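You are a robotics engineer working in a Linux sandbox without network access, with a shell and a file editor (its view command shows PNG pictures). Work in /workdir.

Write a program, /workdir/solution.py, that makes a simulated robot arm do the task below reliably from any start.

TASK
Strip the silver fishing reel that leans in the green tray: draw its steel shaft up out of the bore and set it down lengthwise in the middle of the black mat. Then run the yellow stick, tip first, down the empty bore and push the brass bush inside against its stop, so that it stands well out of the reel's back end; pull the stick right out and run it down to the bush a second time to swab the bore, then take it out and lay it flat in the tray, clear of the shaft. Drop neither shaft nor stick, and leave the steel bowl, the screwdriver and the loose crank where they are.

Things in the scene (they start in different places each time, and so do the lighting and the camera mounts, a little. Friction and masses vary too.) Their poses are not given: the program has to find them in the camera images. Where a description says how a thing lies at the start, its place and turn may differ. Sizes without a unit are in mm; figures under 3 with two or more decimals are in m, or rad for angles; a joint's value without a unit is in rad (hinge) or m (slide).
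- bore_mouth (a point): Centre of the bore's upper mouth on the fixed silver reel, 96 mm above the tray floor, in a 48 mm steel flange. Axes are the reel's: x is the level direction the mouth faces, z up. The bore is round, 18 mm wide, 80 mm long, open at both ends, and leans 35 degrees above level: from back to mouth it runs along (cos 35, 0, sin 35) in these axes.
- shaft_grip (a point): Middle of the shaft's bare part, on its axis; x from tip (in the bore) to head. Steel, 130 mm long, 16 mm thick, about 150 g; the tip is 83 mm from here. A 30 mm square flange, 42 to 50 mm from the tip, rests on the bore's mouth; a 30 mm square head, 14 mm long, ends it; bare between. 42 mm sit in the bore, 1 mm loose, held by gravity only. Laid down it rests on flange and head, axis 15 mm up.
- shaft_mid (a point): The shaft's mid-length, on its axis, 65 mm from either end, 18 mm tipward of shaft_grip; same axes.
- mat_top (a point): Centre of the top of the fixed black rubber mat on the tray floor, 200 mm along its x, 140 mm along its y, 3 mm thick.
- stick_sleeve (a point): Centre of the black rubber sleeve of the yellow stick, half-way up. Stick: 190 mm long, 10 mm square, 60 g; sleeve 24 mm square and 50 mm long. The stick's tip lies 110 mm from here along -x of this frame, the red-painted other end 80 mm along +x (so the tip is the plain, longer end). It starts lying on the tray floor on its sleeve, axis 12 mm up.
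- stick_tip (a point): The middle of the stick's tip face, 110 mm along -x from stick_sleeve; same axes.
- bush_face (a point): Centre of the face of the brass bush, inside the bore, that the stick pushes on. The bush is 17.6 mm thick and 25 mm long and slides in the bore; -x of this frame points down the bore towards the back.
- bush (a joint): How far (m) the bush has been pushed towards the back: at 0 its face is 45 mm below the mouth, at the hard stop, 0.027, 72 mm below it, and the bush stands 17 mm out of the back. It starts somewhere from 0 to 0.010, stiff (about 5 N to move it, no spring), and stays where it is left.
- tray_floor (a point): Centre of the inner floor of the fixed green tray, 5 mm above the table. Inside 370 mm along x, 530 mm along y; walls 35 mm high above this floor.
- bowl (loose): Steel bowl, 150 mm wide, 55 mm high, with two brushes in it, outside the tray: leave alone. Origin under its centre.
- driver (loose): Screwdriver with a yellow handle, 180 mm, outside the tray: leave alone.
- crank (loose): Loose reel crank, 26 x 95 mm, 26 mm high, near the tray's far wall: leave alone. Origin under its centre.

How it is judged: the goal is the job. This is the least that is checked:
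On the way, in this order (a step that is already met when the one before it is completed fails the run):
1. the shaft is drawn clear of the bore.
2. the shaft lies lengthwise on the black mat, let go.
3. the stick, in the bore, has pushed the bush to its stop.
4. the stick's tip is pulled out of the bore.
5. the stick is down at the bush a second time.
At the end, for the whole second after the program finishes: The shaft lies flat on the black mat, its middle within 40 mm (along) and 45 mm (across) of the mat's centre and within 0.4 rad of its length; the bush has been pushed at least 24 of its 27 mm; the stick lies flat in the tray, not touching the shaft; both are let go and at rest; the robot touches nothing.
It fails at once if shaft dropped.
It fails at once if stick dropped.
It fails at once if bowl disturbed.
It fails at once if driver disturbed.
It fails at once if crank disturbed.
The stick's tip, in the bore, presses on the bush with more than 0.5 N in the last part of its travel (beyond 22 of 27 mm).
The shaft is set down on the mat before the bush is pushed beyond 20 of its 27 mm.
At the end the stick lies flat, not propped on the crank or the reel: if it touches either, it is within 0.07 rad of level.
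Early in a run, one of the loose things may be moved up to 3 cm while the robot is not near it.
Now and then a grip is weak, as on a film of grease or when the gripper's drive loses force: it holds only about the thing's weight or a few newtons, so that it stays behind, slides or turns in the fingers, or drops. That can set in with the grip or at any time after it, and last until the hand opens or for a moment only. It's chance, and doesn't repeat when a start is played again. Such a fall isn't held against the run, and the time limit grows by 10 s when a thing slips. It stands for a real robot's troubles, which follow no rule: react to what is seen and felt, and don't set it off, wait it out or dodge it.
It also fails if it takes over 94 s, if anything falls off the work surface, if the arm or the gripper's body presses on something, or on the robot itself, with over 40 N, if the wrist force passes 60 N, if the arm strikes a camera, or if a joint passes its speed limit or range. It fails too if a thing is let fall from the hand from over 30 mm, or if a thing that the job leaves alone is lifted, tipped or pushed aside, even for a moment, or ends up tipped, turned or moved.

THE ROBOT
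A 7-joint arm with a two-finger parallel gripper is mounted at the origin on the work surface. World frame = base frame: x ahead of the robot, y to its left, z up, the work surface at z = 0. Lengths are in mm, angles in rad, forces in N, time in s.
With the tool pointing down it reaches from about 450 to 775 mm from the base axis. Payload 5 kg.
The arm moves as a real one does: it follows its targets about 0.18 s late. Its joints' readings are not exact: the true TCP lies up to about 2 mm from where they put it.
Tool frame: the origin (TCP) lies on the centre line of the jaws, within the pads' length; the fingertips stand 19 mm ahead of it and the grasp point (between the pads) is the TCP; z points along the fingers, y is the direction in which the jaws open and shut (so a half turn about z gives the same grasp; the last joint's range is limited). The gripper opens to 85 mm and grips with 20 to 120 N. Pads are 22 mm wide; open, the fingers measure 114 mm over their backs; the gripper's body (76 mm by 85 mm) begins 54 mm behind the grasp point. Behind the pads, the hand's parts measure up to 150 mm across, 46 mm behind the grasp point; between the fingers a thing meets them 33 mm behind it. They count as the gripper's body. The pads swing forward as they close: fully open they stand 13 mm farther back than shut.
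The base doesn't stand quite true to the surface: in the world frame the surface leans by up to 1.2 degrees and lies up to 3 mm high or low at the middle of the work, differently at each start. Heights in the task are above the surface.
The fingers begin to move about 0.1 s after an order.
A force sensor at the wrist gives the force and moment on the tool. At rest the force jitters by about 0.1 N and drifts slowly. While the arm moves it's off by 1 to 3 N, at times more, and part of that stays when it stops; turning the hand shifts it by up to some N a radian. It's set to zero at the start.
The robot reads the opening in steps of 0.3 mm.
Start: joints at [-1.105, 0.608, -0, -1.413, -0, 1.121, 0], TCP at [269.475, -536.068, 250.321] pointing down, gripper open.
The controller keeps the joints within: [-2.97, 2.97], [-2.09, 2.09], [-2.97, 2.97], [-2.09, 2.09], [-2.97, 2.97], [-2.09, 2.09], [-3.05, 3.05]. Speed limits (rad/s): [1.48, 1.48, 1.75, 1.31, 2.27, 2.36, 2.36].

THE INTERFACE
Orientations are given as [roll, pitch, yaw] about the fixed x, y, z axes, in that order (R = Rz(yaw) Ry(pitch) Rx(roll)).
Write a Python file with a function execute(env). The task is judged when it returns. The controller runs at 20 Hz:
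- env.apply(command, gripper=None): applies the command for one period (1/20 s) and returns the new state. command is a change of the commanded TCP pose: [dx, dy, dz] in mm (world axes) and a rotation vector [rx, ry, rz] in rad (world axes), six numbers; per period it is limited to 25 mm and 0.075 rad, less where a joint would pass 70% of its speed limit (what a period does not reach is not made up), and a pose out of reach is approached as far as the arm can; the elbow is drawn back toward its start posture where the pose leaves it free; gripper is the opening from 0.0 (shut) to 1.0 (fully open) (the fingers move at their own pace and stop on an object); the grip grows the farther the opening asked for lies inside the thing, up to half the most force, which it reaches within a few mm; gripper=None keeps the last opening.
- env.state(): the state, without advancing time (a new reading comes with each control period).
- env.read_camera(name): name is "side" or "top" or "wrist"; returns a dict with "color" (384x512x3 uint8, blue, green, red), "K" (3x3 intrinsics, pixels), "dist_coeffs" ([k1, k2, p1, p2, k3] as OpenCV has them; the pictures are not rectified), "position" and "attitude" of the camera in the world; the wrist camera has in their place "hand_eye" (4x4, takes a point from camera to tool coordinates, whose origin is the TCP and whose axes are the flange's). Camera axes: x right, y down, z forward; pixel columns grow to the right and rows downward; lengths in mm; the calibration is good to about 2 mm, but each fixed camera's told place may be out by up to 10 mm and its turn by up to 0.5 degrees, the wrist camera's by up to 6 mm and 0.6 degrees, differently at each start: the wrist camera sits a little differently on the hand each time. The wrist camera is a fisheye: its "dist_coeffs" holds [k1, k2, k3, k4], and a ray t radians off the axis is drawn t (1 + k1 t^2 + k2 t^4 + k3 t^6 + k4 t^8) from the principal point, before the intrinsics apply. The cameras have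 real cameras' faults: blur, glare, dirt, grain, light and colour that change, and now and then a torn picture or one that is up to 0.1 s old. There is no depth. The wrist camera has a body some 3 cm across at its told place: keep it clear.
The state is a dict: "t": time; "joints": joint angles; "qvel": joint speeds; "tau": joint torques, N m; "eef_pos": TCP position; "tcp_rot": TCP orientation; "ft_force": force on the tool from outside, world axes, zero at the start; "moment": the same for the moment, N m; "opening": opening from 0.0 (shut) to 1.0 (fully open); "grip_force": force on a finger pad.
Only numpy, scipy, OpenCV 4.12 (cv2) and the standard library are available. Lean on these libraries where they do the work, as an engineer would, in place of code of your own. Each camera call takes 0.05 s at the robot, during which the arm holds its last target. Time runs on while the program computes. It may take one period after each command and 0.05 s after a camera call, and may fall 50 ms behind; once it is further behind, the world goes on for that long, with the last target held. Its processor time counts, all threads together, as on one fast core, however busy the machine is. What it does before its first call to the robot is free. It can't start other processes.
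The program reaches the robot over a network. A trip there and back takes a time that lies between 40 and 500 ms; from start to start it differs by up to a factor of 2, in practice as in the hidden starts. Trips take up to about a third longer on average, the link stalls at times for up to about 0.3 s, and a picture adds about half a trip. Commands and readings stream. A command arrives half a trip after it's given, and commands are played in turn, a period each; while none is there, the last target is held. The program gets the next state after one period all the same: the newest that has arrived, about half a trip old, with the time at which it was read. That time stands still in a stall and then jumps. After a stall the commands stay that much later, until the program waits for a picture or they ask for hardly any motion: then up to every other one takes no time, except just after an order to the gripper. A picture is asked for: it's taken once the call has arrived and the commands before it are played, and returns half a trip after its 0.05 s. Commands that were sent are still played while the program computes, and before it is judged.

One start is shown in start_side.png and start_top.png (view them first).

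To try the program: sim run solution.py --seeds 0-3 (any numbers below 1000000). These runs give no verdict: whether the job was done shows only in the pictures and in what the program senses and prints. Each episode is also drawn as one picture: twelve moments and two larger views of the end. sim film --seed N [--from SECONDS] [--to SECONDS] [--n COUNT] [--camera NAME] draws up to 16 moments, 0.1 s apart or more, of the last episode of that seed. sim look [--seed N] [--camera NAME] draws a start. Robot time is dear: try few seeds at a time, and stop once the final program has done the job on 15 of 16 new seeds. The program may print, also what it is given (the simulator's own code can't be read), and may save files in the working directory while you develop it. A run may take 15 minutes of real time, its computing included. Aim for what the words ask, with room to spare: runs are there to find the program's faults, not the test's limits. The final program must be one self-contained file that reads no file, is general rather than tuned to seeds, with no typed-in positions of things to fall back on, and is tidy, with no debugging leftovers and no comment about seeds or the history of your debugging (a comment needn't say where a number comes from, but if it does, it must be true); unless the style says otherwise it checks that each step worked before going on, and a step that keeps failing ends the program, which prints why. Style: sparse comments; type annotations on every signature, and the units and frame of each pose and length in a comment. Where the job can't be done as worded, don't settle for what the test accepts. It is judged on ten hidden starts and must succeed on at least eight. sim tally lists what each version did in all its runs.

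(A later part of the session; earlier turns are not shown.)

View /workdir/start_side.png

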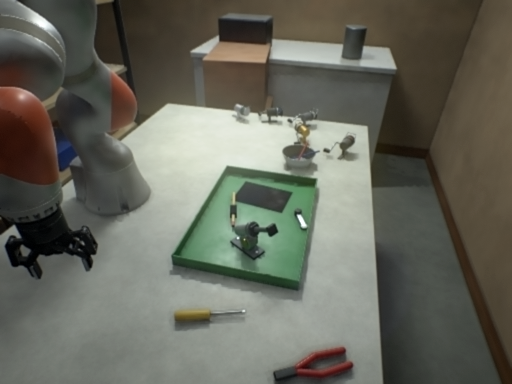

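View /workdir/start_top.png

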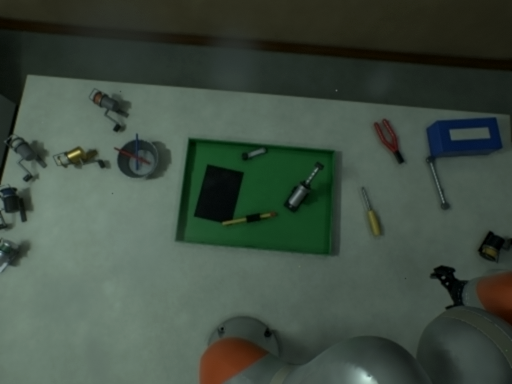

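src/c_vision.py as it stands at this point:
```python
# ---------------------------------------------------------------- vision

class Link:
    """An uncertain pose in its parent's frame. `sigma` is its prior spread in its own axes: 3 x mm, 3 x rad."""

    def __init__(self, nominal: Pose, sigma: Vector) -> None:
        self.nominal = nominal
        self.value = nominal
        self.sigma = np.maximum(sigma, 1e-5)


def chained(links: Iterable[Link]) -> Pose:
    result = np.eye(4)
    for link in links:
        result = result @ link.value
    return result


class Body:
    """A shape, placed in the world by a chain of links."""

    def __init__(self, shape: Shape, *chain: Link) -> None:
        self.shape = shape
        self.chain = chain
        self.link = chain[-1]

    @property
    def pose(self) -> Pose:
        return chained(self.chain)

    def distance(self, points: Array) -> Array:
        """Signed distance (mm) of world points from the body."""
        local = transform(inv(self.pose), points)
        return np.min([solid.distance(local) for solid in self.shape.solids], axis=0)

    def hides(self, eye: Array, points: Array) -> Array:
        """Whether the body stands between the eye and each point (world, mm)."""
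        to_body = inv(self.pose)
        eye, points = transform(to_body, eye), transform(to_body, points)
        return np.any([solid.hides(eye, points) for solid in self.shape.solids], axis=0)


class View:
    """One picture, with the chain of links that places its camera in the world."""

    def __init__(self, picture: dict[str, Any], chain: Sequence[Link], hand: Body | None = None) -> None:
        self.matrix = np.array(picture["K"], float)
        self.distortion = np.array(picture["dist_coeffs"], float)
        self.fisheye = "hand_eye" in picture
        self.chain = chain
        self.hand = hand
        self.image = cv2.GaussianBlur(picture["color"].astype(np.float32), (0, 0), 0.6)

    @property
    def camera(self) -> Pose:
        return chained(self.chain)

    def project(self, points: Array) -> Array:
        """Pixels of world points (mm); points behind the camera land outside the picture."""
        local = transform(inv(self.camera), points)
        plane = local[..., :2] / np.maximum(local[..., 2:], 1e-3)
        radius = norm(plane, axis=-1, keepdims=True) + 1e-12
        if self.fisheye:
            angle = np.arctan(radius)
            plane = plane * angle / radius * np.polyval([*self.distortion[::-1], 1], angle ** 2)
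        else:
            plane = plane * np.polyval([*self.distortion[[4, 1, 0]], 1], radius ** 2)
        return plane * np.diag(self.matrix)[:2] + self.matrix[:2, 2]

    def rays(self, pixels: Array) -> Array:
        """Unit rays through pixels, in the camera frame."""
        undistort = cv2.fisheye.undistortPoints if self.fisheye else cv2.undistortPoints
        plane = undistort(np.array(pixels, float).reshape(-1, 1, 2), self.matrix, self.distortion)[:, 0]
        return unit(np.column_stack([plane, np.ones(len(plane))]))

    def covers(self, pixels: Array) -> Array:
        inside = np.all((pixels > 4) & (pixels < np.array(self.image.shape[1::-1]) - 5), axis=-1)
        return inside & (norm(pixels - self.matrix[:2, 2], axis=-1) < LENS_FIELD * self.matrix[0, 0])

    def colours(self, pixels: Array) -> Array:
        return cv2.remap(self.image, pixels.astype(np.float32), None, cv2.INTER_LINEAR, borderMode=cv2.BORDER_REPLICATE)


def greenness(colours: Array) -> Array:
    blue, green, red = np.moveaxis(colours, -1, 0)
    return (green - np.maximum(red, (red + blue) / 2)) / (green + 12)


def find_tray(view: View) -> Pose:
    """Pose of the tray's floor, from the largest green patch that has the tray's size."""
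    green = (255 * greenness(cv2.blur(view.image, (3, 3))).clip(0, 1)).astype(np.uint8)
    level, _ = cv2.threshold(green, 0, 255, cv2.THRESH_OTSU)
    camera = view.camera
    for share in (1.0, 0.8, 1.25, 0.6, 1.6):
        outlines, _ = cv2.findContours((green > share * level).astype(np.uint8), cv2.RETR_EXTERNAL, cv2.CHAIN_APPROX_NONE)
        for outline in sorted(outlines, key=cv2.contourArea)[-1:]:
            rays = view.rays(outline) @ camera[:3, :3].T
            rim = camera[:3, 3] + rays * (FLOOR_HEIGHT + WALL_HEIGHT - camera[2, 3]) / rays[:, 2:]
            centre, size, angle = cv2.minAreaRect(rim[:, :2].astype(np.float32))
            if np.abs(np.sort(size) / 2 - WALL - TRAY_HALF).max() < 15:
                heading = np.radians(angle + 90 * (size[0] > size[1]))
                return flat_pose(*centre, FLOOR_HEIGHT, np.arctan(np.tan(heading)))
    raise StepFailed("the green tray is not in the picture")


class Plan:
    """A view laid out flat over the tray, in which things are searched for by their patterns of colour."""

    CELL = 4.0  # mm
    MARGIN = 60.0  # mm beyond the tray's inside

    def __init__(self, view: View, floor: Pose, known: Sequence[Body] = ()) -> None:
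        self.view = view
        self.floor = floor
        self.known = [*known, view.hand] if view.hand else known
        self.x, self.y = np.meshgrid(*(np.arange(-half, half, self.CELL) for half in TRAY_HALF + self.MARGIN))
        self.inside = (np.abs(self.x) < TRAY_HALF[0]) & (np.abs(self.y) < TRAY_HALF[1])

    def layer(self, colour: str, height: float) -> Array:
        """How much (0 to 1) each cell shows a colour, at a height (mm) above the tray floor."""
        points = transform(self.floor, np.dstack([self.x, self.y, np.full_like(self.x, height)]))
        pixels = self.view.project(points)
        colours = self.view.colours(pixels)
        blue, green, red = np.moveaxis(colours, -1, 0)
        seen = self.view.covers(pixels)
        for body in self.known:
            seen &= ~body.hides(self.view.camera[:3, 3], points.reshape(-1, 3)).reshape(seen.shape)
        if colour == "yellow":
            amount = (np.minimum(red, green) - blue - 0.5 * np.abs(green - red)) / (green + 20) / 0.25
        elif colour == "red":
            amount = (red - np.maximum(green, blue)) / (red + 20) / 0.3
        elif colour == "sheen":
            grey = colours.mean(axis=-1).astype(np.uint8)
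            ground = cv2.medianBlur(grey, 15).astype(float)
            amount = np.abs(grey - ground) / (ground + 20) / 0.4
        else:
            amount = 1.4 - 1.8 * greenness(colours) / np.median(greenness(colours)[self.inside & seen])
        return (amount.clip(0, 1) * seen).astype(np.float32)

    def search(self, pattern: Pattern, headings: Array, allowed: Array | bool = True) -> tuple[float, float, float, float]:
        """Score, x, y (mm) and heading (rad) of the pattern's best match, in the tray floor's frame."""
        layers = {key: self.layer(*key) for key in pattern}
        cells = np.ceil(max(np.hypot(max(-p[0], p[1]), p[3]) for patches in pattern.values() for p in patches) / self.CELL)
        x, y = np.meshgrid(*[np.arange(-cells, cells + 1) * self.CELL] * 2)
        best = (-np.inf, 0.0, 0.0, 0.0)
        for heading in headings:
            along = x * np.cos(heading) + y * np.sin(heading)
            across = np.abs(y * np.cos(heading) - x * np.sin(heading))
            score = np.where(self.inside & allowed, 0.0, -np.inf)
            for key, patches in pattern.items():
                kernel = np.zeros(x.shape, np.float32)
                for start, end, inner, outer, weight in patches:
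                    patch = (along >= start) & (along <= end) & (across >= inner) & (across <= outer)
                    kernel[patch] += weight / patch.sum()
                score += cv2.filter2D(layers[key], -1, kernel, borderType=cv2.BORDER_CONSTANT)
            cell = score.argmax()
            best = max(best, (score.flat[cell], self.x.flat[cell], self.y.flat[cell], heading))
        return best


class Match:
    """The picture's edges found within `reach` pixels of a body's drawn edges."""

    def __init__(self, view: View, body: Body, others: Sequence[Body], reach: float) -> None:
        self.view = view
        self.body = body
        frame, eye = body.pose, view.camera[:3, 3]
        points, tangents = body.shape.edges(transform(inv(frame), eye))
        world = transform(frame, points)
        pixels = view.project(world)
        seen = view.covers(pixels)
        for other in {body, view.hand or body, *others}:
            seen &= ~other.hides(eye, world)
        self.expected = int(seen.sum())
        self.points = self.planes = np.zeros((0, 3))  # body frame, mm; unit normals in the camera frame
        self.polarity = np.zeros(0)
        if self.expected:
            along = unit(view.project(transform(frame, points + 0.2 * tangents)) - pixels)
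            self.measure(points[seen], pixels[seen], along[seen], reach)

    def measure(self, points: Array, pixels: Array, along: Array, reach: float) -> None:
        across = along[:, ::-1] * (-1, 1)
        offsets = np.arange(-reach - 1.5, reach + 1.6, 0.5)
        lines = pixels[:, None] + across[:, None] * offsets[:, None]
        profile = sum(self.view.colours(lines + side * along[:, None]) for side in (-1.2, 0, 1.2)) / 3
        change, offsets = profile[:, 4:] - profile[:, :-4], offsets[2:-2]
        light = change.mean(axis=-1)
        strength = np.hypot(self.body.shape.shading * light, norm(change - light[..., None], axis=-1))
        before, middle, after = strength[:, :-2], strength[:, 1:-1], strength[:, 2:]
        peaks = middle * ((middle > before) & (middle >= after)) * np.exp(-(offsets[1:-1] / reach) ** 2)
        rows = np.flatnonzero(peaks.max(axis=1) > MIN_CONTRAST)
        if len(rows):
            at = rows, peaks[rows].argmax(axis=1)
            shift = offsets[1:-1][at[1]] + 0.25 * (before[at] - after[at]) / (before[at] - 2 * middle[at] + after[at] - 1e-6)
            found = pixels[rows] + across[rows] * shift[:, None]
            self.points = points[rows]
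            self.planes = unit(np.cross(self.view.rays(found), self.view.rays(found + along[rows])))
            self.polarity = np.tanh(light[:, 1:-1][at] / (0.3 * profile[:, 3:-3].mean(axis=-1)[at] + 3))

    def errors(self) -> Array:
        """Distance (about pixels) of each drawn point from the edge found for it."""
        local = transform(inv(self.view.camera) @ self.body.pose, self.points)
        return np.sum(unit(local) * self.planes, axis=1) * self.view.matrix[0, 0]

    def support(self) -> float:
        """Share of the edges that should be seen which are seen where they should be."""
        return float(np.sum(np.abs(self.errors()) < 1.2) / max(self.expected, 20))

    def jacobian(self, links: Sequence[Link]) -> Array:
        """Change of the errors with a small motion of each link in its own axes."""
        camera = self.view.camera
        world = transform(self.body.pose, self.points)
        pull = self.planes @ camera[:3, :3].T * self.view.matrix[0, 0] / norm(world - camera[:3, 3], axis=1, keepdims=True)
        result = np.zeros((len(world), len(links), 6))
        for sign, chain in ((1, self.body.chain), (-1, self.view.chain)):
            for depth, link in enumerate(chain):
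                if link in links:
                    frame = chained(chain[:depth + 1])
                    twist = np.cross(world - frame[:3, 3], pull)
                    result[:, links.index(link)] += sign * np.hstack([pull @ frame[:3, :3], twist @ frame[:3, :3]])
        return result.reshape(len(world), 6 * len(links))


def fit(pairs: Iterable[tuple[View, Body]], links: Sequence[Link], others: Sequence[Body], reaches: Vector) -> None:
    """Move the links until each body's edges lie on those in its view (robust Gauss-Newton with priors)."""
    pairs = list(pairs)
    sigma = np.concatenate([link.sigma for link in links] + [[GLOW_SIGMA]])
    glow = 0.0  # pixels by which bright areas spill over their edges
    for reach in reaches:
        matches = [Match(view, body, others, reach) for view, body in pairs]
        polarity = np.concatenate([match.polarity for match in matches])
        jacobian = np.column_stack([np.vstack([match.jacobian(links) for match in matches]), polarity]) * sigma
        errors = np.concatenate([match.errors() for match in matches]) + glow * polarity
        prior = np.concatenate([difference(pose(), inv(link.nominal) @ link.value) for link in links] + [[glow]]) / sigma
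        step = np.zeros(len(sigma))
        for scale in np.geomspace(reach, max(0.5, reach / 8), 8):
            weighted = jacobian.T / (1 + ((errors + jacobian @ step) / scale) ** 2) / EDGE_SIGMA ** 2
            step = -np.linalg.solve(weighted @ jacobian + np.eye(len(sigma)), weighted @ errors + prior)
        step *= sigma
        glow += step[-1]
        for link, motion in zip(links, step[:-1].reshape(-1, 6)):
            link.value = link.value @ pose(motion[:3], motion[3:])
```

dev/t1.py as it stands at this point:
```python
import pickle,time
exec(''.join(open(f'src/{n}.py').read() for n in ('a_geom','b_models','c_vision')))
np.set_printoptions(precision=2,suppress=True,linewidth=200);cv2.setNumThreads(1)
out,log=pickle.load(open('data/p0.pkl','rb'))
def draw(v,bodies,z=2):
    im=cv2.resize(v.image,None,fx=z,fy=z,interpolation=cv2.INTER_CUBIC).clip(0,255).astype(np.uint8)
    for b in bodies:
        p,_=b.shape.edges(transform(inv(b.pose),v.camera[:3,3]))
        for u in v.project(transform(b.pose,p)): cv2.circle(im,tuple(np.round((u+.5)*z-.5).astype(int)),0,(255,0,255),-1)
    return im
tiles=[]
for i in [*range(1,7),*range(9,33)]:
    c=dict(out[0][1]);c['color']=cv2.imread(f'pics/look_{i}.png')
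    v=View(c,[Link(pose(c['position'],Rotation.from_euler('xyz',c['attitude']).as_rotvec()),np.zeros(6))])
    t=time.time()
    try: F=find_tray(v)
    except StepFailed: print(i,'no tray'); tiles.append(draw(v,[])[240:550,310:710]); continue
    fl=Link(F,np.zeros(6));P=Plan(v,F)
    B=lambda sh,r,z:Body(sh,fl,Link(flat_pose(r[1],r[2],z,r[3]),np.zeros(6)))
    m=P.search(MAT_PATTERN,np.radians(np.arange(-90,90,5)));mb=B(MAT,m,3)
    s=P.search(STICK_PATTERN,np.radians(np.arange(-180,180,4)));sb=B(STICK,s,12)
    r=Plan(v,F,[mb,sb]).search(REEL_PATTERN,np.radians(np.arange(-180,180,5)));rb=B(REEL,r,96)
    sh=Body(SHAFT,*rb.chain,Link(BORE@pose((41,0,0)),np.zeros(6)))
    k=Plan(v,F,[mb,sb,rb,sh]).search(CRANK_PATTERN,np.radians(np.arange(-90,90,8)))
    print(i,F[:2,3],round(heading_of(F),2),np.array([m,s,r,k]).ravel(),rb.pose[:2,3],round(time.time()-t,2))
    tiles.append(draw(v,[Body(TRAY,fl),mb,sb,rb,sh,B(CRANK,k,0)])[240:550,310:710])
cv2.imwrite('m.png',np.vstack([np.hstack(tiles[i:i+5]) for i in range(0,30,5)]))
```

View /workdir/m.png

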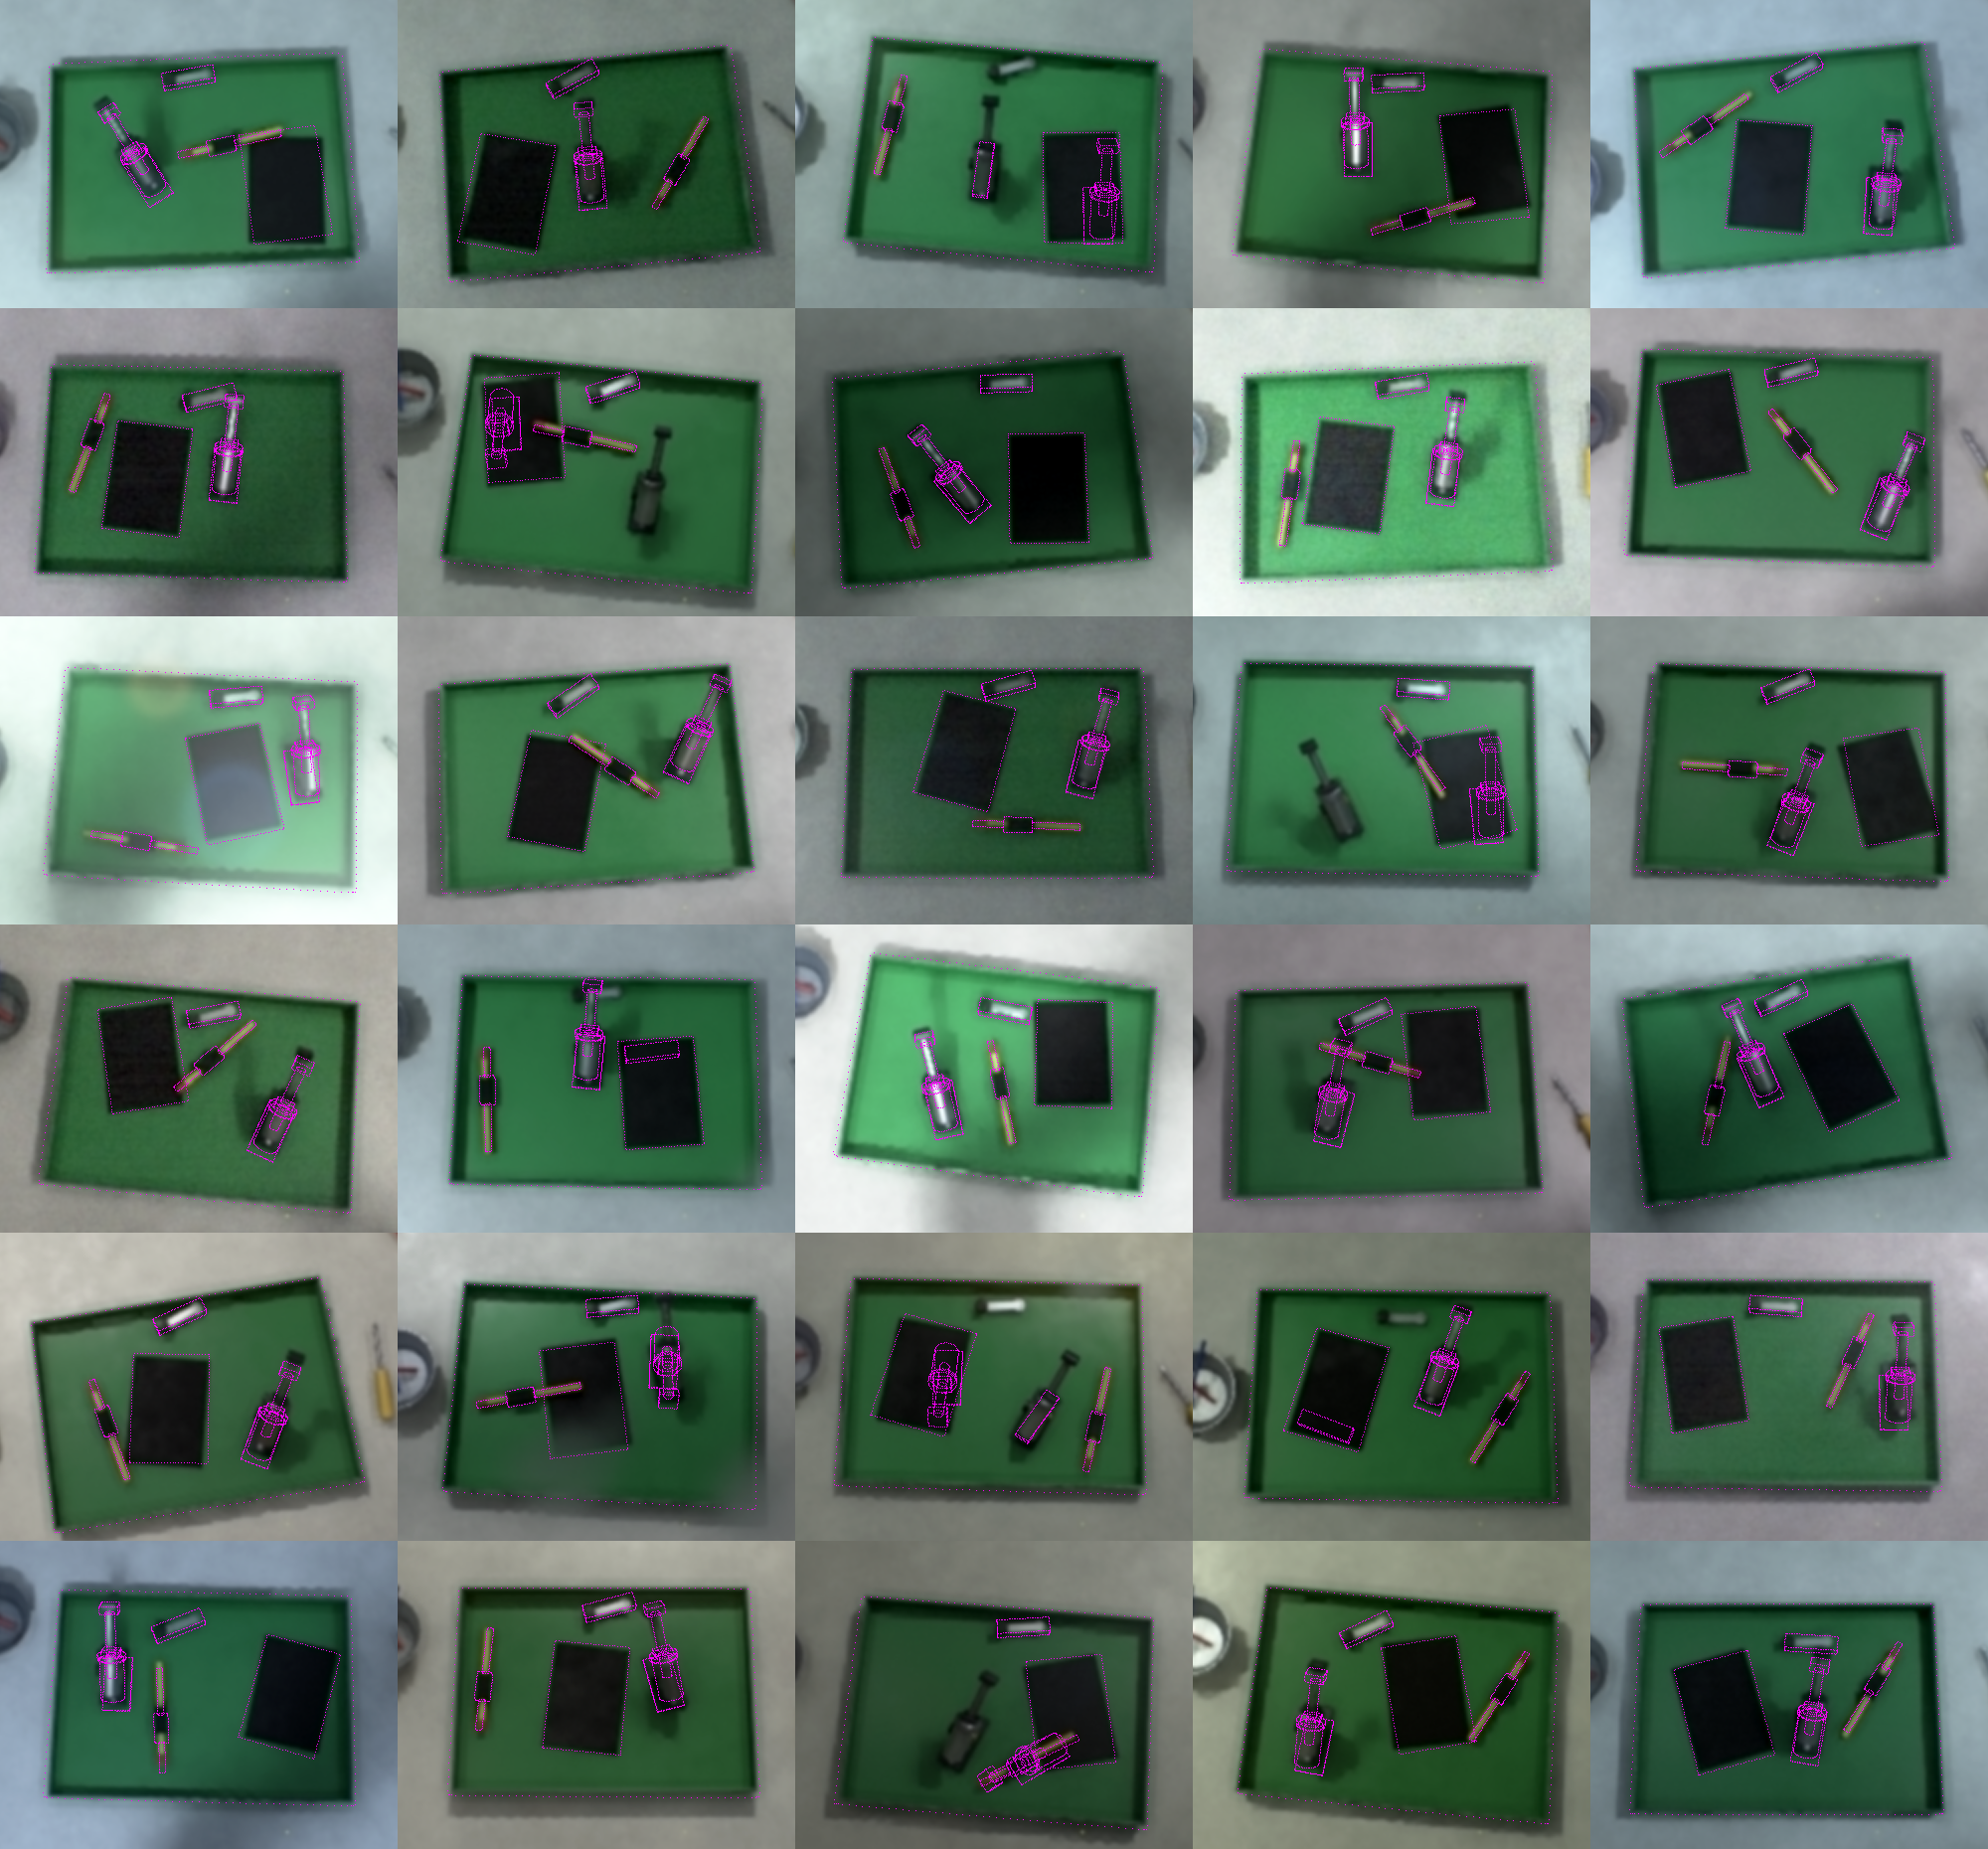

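```bash
cd /workdir; python3 - <<'E'
s=open('src/c_vision.py').read()
s=s.replace('''        for body in self.known:
            seen &= ~body.hides(self.view.camera[:3, 3], points.reshape(-1, 3)).reshape(seen.shape)
''','''        eye = self.view.camera[:3, 3]
        for body in self.known:
            seen &= ~body.hides(eye, eye + 3 * (points.reshape(-1, 3) - eye)).reshape(seen.shape)
''')
s=s.replace('''        blue, green, red = np.moveaxis(colours, -1, 0)
        seen = self.view.covers(pixels)
''','''        seen = self.view.covers(pixels)
''')
s=s.replace('''        if colour == "yellow":
''','''        table = np.percentile(colours[~self.inside], 70, axis=0) + 1
        colours = colours * table.min() / table
        blue, green, red = np.moveaxis(colours, -1, 0)
        if colour == "yellow":
''')
open('src/c_vision.py','w').write(s)
E
sed -i 's/search(REEL_PATTERN,np.radians(np.arange(-180,180,5)))/search(REEL_PATTERN,np.radians(np.arange(-90,90,4)))/' dev/t1.py
cat > src/d_arm.py <<'E'
# ---------------------------------------------------------------- the arm

PERIOD = 0.05
JOINT_AXES = np.array([[0, 0, 1], [0, 1, 0], [0, 0, 1], [0, -1, 0], [0, 0, 1], [0, 1, 0], [0, 0, 1]], float)
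LINK_LENGTHS = (360, 420, 0, 400, 0, 280.4, 0)  # mm, after each joint
JOINT_RANGES = np.array([2.97, 2.09, 2.97, 2.09, 2.97, 2.09, 3.05])
JOINT_SPEEDS = 0.58 * np.array([1.48, 1.48, 1.75, 1.31, 2.27, 2.36, 2.36])
POSTURE = np.array([0, 0.608, 0, -1.413, 0, 1.121, 0])
POSTURE_PULL = 0.026  # share of the way to POSTURE that the controller draws the free elbow per period
FULL_OPENING = 85.0  # mm
DOWN = pose(rotvec=(np.pi, 0, 0))


def forward(joints: Array) -> tuple[Pose, Array]:
    """Tool pose and Jacobian (world axes; mm, rad)."""
    frame, axes, origins = np.eye(4), np.zeros((7, 3)), np.zeros((7, 3))
    for index, (axis, length) in enumerate(zip(JOINT_AXES, LINK_LENGTHS)):
        axes[index], origins[index] = frame[:3, :3] @ axis, frame[:3, 3]
        frame[:3, :3] = frame[:3, :3] @ cv2.Rodrigues(axis * joints[index])[0]
        frame[:3, 3] += length * frame[:3, 2]
    return frame * (-1, -1, 1, 1), np.vstack([np.cross(axes, frame[:3, 3] - origins).T, axes.T])


def follow(joints: Array, tool: Pose, pull: float) -> Array:
    """Joints after one step towards a nearby tool pose, as the controller would take it."""
    now, jacobian = forward(joints)
    drift = pull * (POSTURE - joints) * (0, 1, 1, 1, 1, 1, 0)
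    return joints + drift + jacobian.T @ np.linalg.solve(jacobian @ jacobian.T + 1e-6 * np.eye(6),
                                                         difference(now, tool) - jacobian @ drift)


def wrapped(angle: float) -> float:
    return (angle + np.pi) % (2 * np.pi) - np.pi


def bearing(tool: Pose) -> float:
    """Direction (rad) of the pose's origin from the base axis."""
    return float(np.arctan2(tool[1, 3], tool[0, 3]))


def resting_joints(tool: Pose) -> Array | None:
    """Joints in which the arm would come to rest at a tool pose, or None if it is out of reach."""
    joints = POSTURE + (bearing(tool), 0, 0, 0, 0, 0, wrapped(bearing(tool) - heading_of(tool)))
    for pull in [0.7] * 8 + [0.0] * 2:
        joints += (follow(joints, tool, pull) - joints).clip(-0.4, 0.4)
    joints[6] = wrapped(joints[6])
    return joints if norm(difference(forward(joints)[0], tool)) < 0.1 else None


def joint_room(tool: Pose) -> float:
    """Least room (rad) that a tool pose leaves to a joint limit, a straight elbow or a straight wrist."""
    joints = resting_joints(tool)
    return -1.0 if joints is None else min(*(JOINT_RANGES - np.abs(joints)), -joints[3] - 0.35, joints[5] - 0.15)


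def to_coordinates(tool: Pose) -> Array:
    """World x, y, z (mm), lean of the fingers about world x and y, and twist about them (rad)."""
    axis = np.cross((0, 0, -1), tool[:3, 2])
    lean = unit(axis) * np.arctan2(norm(axis), -tool[2, 2])
    return np.array([*tool[:3, 3], *lean[:2], heading_of(pose(rotvec=-lean) @ tool)])


def from_coordinates(values: Array) -> Pose:
    return pose(values[:3], (*values[3:5], 0)) @ pose(rotvec=(0, 0, values[5])) @ DOWN


def hand_shape(opening: float) -> Shape:
    """The hand, its camera and the wrist at an opening (mm), in the tool frame."""
    gap = opening / 2
    tip = 19 - 13 * (opening / FULL_OPENING) ** 2.5
    pads = [Box((-11, 11), (side * gap, side * (gap + 7.5)), (tip - 38, tip)) for side in (-1, 1)]
    backs = [Box((-8, 8), (side * (gap + 7), side * (gap + 14.5)), (tip - 38, tip - 2)) for side in (-1, 1)]
    knuckles = [Box((-20, 20), (side * gap, side * (gap + 33)), (-54, tip - 36)) for side in (-1, 1)]
    return Shape([*pads, *backs, *knuckles, Box((-20, 20), (-75, 75), (-110, -50)), Box((-38, 38), (-43, 43), (-150, -54)),
                  Box((58, 100), (-8, 35), (-150, -128)), Box((-55, 55), (-55, 55), (-230, -150))], pads, spacing=2, creases=False)


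class Arm:
    """Streams tool poses to the robot and keeps its newest readings."""

    def __init__(self, env: Any) -> None:
        self.env = env
        self.state = env.state()
        self.target = self.tool
        self.joints = np.array(self.state["joints"], float)

    @property
    def tool(self) -> Pose:
        return pose(self.state["eef_pos"], Rotation.from_euler("xyz", self.state["tcp_rot"]).as_rotvec())

    @property
    def force(self) -> Array:
        return np.array(self.state["ft_force"], float)

    @property
    def opening(self) -> float:
        """Gap between the pads, mm."""
        return FULL_OPENING * self.state["opening"]

    def step(self, target: Pose | None = None, opening: float | None = None) -> None:
        """One period towards a tool pose, with the fingers ordered to an opening (mm)."""
        target = self.target if target is None else target
        self.state = self.env.apply(difference(self.target, target), None if opening is None else opening / FULL_OPENING)
        self.target = target

    def settle(self, tolerance: float = 0.3) -> None:
        """Wait until the tool is within a tolerance (mm) of its target, or has stopped short of it."""
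        for waited in range(30):
            error = difference(self.tool, self.target)
            if max(norm(error[:3]), 200 * norm(error[3:])) < tolerance:
                return
            self.step()
        print(f"the arm stopped {norm(error[:3]):.1f} mm and {norm(error[3:]):.3f} rad short of its target")
        self.target = self.tool

    def route(self, waypoints: Sequence[Pose], speed: float) -> list[Pose]:
        """One tool pose per period through the waypoints, at up to `speed` (mm/s), with rounded corners."""
        joints = np.array(self.state["joints"], float)
        knots, times = [to_coordinates(self.target)], [0.0]
        for waypoint in waypoints:
            final = resting_joints(waypoint)
            if final is None:
                raise StepFailed(f"the arm cannot reach {waypoint[:3, 3].round()}")
            start, end = knots[-1], to_coordinates(waypoint)
            twist = start[5] + bearing(waypoint) - np.arctan2(start[1], start[0]) - final[6] + joints[6]
            end[5] = twist + wrapped(end[5] - twist)
            duration = max(norm((end - start)[:3]) / speed, norm((end - start)[3:]) / 1.35, 1e-3)
            count = int(np.ceil(duration / 0.1))
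            for knot in np.linspace(start, end, count + 1)[1:]:
                before, joints = joints, follow(joints, from_coordinates(knot), POSTURE_PULL * duration / count / PERIOD)
                knots.append(knot)
                times.append(times[-1] + max(duration / count, *np.abs(joints - before) / JOINT_SPEEDS))
        ramp = 7 if speed > 150 else 4
        clock = np.arange(1 - ramp, times[-1] / PERIOD + ramp) * PERIOD
        tracks = [np.convolve(np.interp(clock, times, track), np.ones(ramp) / ramp, "valid") for track in np.transpose(knots)]
        return [from_coordinates(values) for values in np.transpose(tracks)[1:]]

    def move(self, *waypoints: Pose, speed: float = 380, opening: float | None = None) -> None:
        for target in self.route(waypoints, speed):
            self.step(target, opening)
            opening = None
        self.settle()


E
cat > dev/rec.py <<'E'

import pickle as _pk, time as _time
np.set_printoptions(precision=2,suppress=True,linewidth=200)
class Rec:
    def __init__(s,env): s.env=env; s.pics=[]; s.log=[]; s.extra=[]
    def state(s): return s.env.state()
    def apply(s,c,gripper=None):
        r=s.env.apply(c,gripper); s.log.append((np.array(c),gripper,r)); return r
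    def read_camera(s,n):
        c=s.env.read_camera(n); s.pics.append((n,c,s.env.state())); return c
    def save(s):
        name='data/r%d.pkl'%int(abs(s.pics[0][1]['position'][0]*1000)%100000)
        _pk.dump((s.pics,s.log,s.extra),open(name,'wb')); print('saved',name)
E
cat > dev/probe1.py <<'E'
def execute(env):
    cv2.setNumThreads(1)
    env=Rec(env)
    try:
        arm=Arm(env)
        c=env.read_camera('top')
        v=View(c,[Link(pose(c['position'],Rotation.from_euler('xyz',c['attitude']).as_rotvec()),np.zeros(6))])
        F=find_tray(v);fl=Link(F,np.zeros(6));P=Plan(v,F)
        B=lambda sh,r,z:Body(sh,fl,Link(flat_pose(r[1],r[2],z,r[3]),np.zeros(6)))
        mb=B(MAT,P.search(MAT_PATTERN,np.radians(np.arange(-90,90,5))),3)
        sb=B(STICK,P.search(STICK_PATTERN,np.radians(np.arange(-180,180,4))),12)
        rb=B(REEL,Plan(v,F,[mb,sb]).search(REEL_PATTERN,np.radians(np.arange(-90,90,4))),96)
        def look(T):
            arm.move(T); arm.step();arm.step(); env.read_camera('wrist'); print(arm.state['t'],arm.state['joints'],resting_joints(T)-arm.state['joints'],arm.force)
        look(F@flat_pose(-70,0,260,0)@DOWN)
        R=rb.pose
        look(R@flat_pose(-10,0,110,0)@DOWN)
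        look(R@pose((-10,0,110),(0,-0.4,0))@DOWN)
        look(R@pose((60,0,110),(0,0.35,0))@DOWN)
        look(R@flat_pose(20,-40,110,-1.5)@pose(rotvec=(0,0.6,0))@DOWN)
        look(R@flat_pose(20,40,110,1.5)@pose(rotvec=(0,0.6,0))@DOWN)
        look(R@flat_pose(120,-60,110,2.3)@DOWN)
        for o in (50,24,0):
            for i in range(14): arm.step(None,o)
            env.read_camera('wrist')
    finally: env.save()
E
cat src/[a-d]_*.py dev/rec.py dev/probe1.py > probe.py; python3 dev/t1.py | cut -c1-200 | awk '{print}' | tail -30 >/dev/null; sim run probe.py --seeds 1-2
```

View /workdir/m.png

```text
seed 1: ran (21.64 s, 0.47 s of it while the program computed)
  peaks (forces smoothed over 0.04 s; joint_speed as a share of its limit): {'wrist_N': 2.11, 'joint_speed': 0.59}
  printed:
    3.175 [-0.25  0.32  0.33 -1.83 -0.12  1.01  0.13] [ 0.27 -0.01 -0.33  0.    0.12 -0.01 -0.11] [0.39 0.95 0.1 ]
    4.8417 [ 0.01  0.54  0.29 -1.66 -0.18  0.96 -0.16] [ 0.22 -0.02 -0.29  0.    0.18 -0.01 -0.14] [0.23 1.24 0.21]
    6.4833 [-0.13  0.39  0.34 -1.99  0.04  0.41 -0.4 ] [ 0.15 -0.01 -0.19 -0.    0.18  0.01 -0.15] [-0.37  1.26 -0.02]
    8.8333 [ 0.26  0.89  0.07 -1.06 -0.13  1.53 -0.18] [ 0.05 -0.   -0.11  0.    0.08 -0.   -0.04] [ 0.02  1.34 -0.01]
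    11.275 [-0.07  0.84  0.03 -1.25  0.45  1.45  0.79] [-0.12  0.01  0.21 -0.   -0.14 -0.04  0.09] [ 0.36  0.31 -0.7 ]
    14.9167 [ 0.55  0.63  0.06 -1.63 -0.72  1.1  -1.01] [ 0.26  0.02 -0.37  0.    0.22 -0.09 -0.16] [-0.68  1.77 -0.45]
    17.2083 [ 0.06  0.84  0.25 -1.13 -0.2   1.19 -2.51] [ 0.13 -0.01 -0.25  0.    0.2  -0.01 -0.11] [-1.31  1.21  0.12]
    saved data/r98244.pkl
seed 2: ran (20.71 s, 0.48 s of it while the program computed)
  peaks (forces smoothed over 0.04 s; joint_speed as a share of its limit): {'wrist_N': 2.08, 'joint_speed': 0.58}
  printed:
    3.1167 [-0.26  0.35  0.31 -1.79 -0.12  1.02  0.11] [ 0.25 -0.01 -0.31  0.    0.12 -0.01 -0.11] [ 0.06 -0.17 -0.25]
    4.4333 [-0.13  0.52  0.19 -1.69 -0.12  0.95  0.15] [ 0.14 -0.01 -0.19  0.    0.12 -0.   -0.09] [0.39 0.13 0.44]
    5.9583 [-0.04  0.34  0.09 -2.03 -0.16  0.38  0.21] [ 0.1  -0.   -0.12 -0.    0.11 -0.   -0.1 ] [-0.18  0.02  0.39]
    8.2333 [-0.03  0.88  0.07 -1.08 -0.03  1.53  0.07] [ 0.03 -0.   -0.06  0.    0.04  0.   -0.03] [-0.08  0.13  0.24]
    10.625 [-0.36  0.7   0.05 -1.51  0.57  1.22  0.94] [-0.15  0.02  0.23 -0.   -0.14 -0.05  0.1 ] [ 0.08 -0.31 -0.27]
    14.2167 [ 0.29  0.74  0.08 -1.43 -0.6   1.32 -0.84] [ 0.22  0.01 -0.34  0.    0.22 -0.08 -0.15] [-0.16  0.17 -0.47]
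    16.3 [-0.22  0.79  0.24 -1.23 -0.19  1.15 -2.23] [ 0.14 -0.01 -0.24  0.    0.19 -0.01 -0.11] [-0.25 -0.02  0.2 ]
    saved data/r88401.pkl
seed 1 drawn, picture: /workdir/pics/film_3_1.png
seed 2 drawn, picture: /workdir/pics/film_3_2.png
2 run
```

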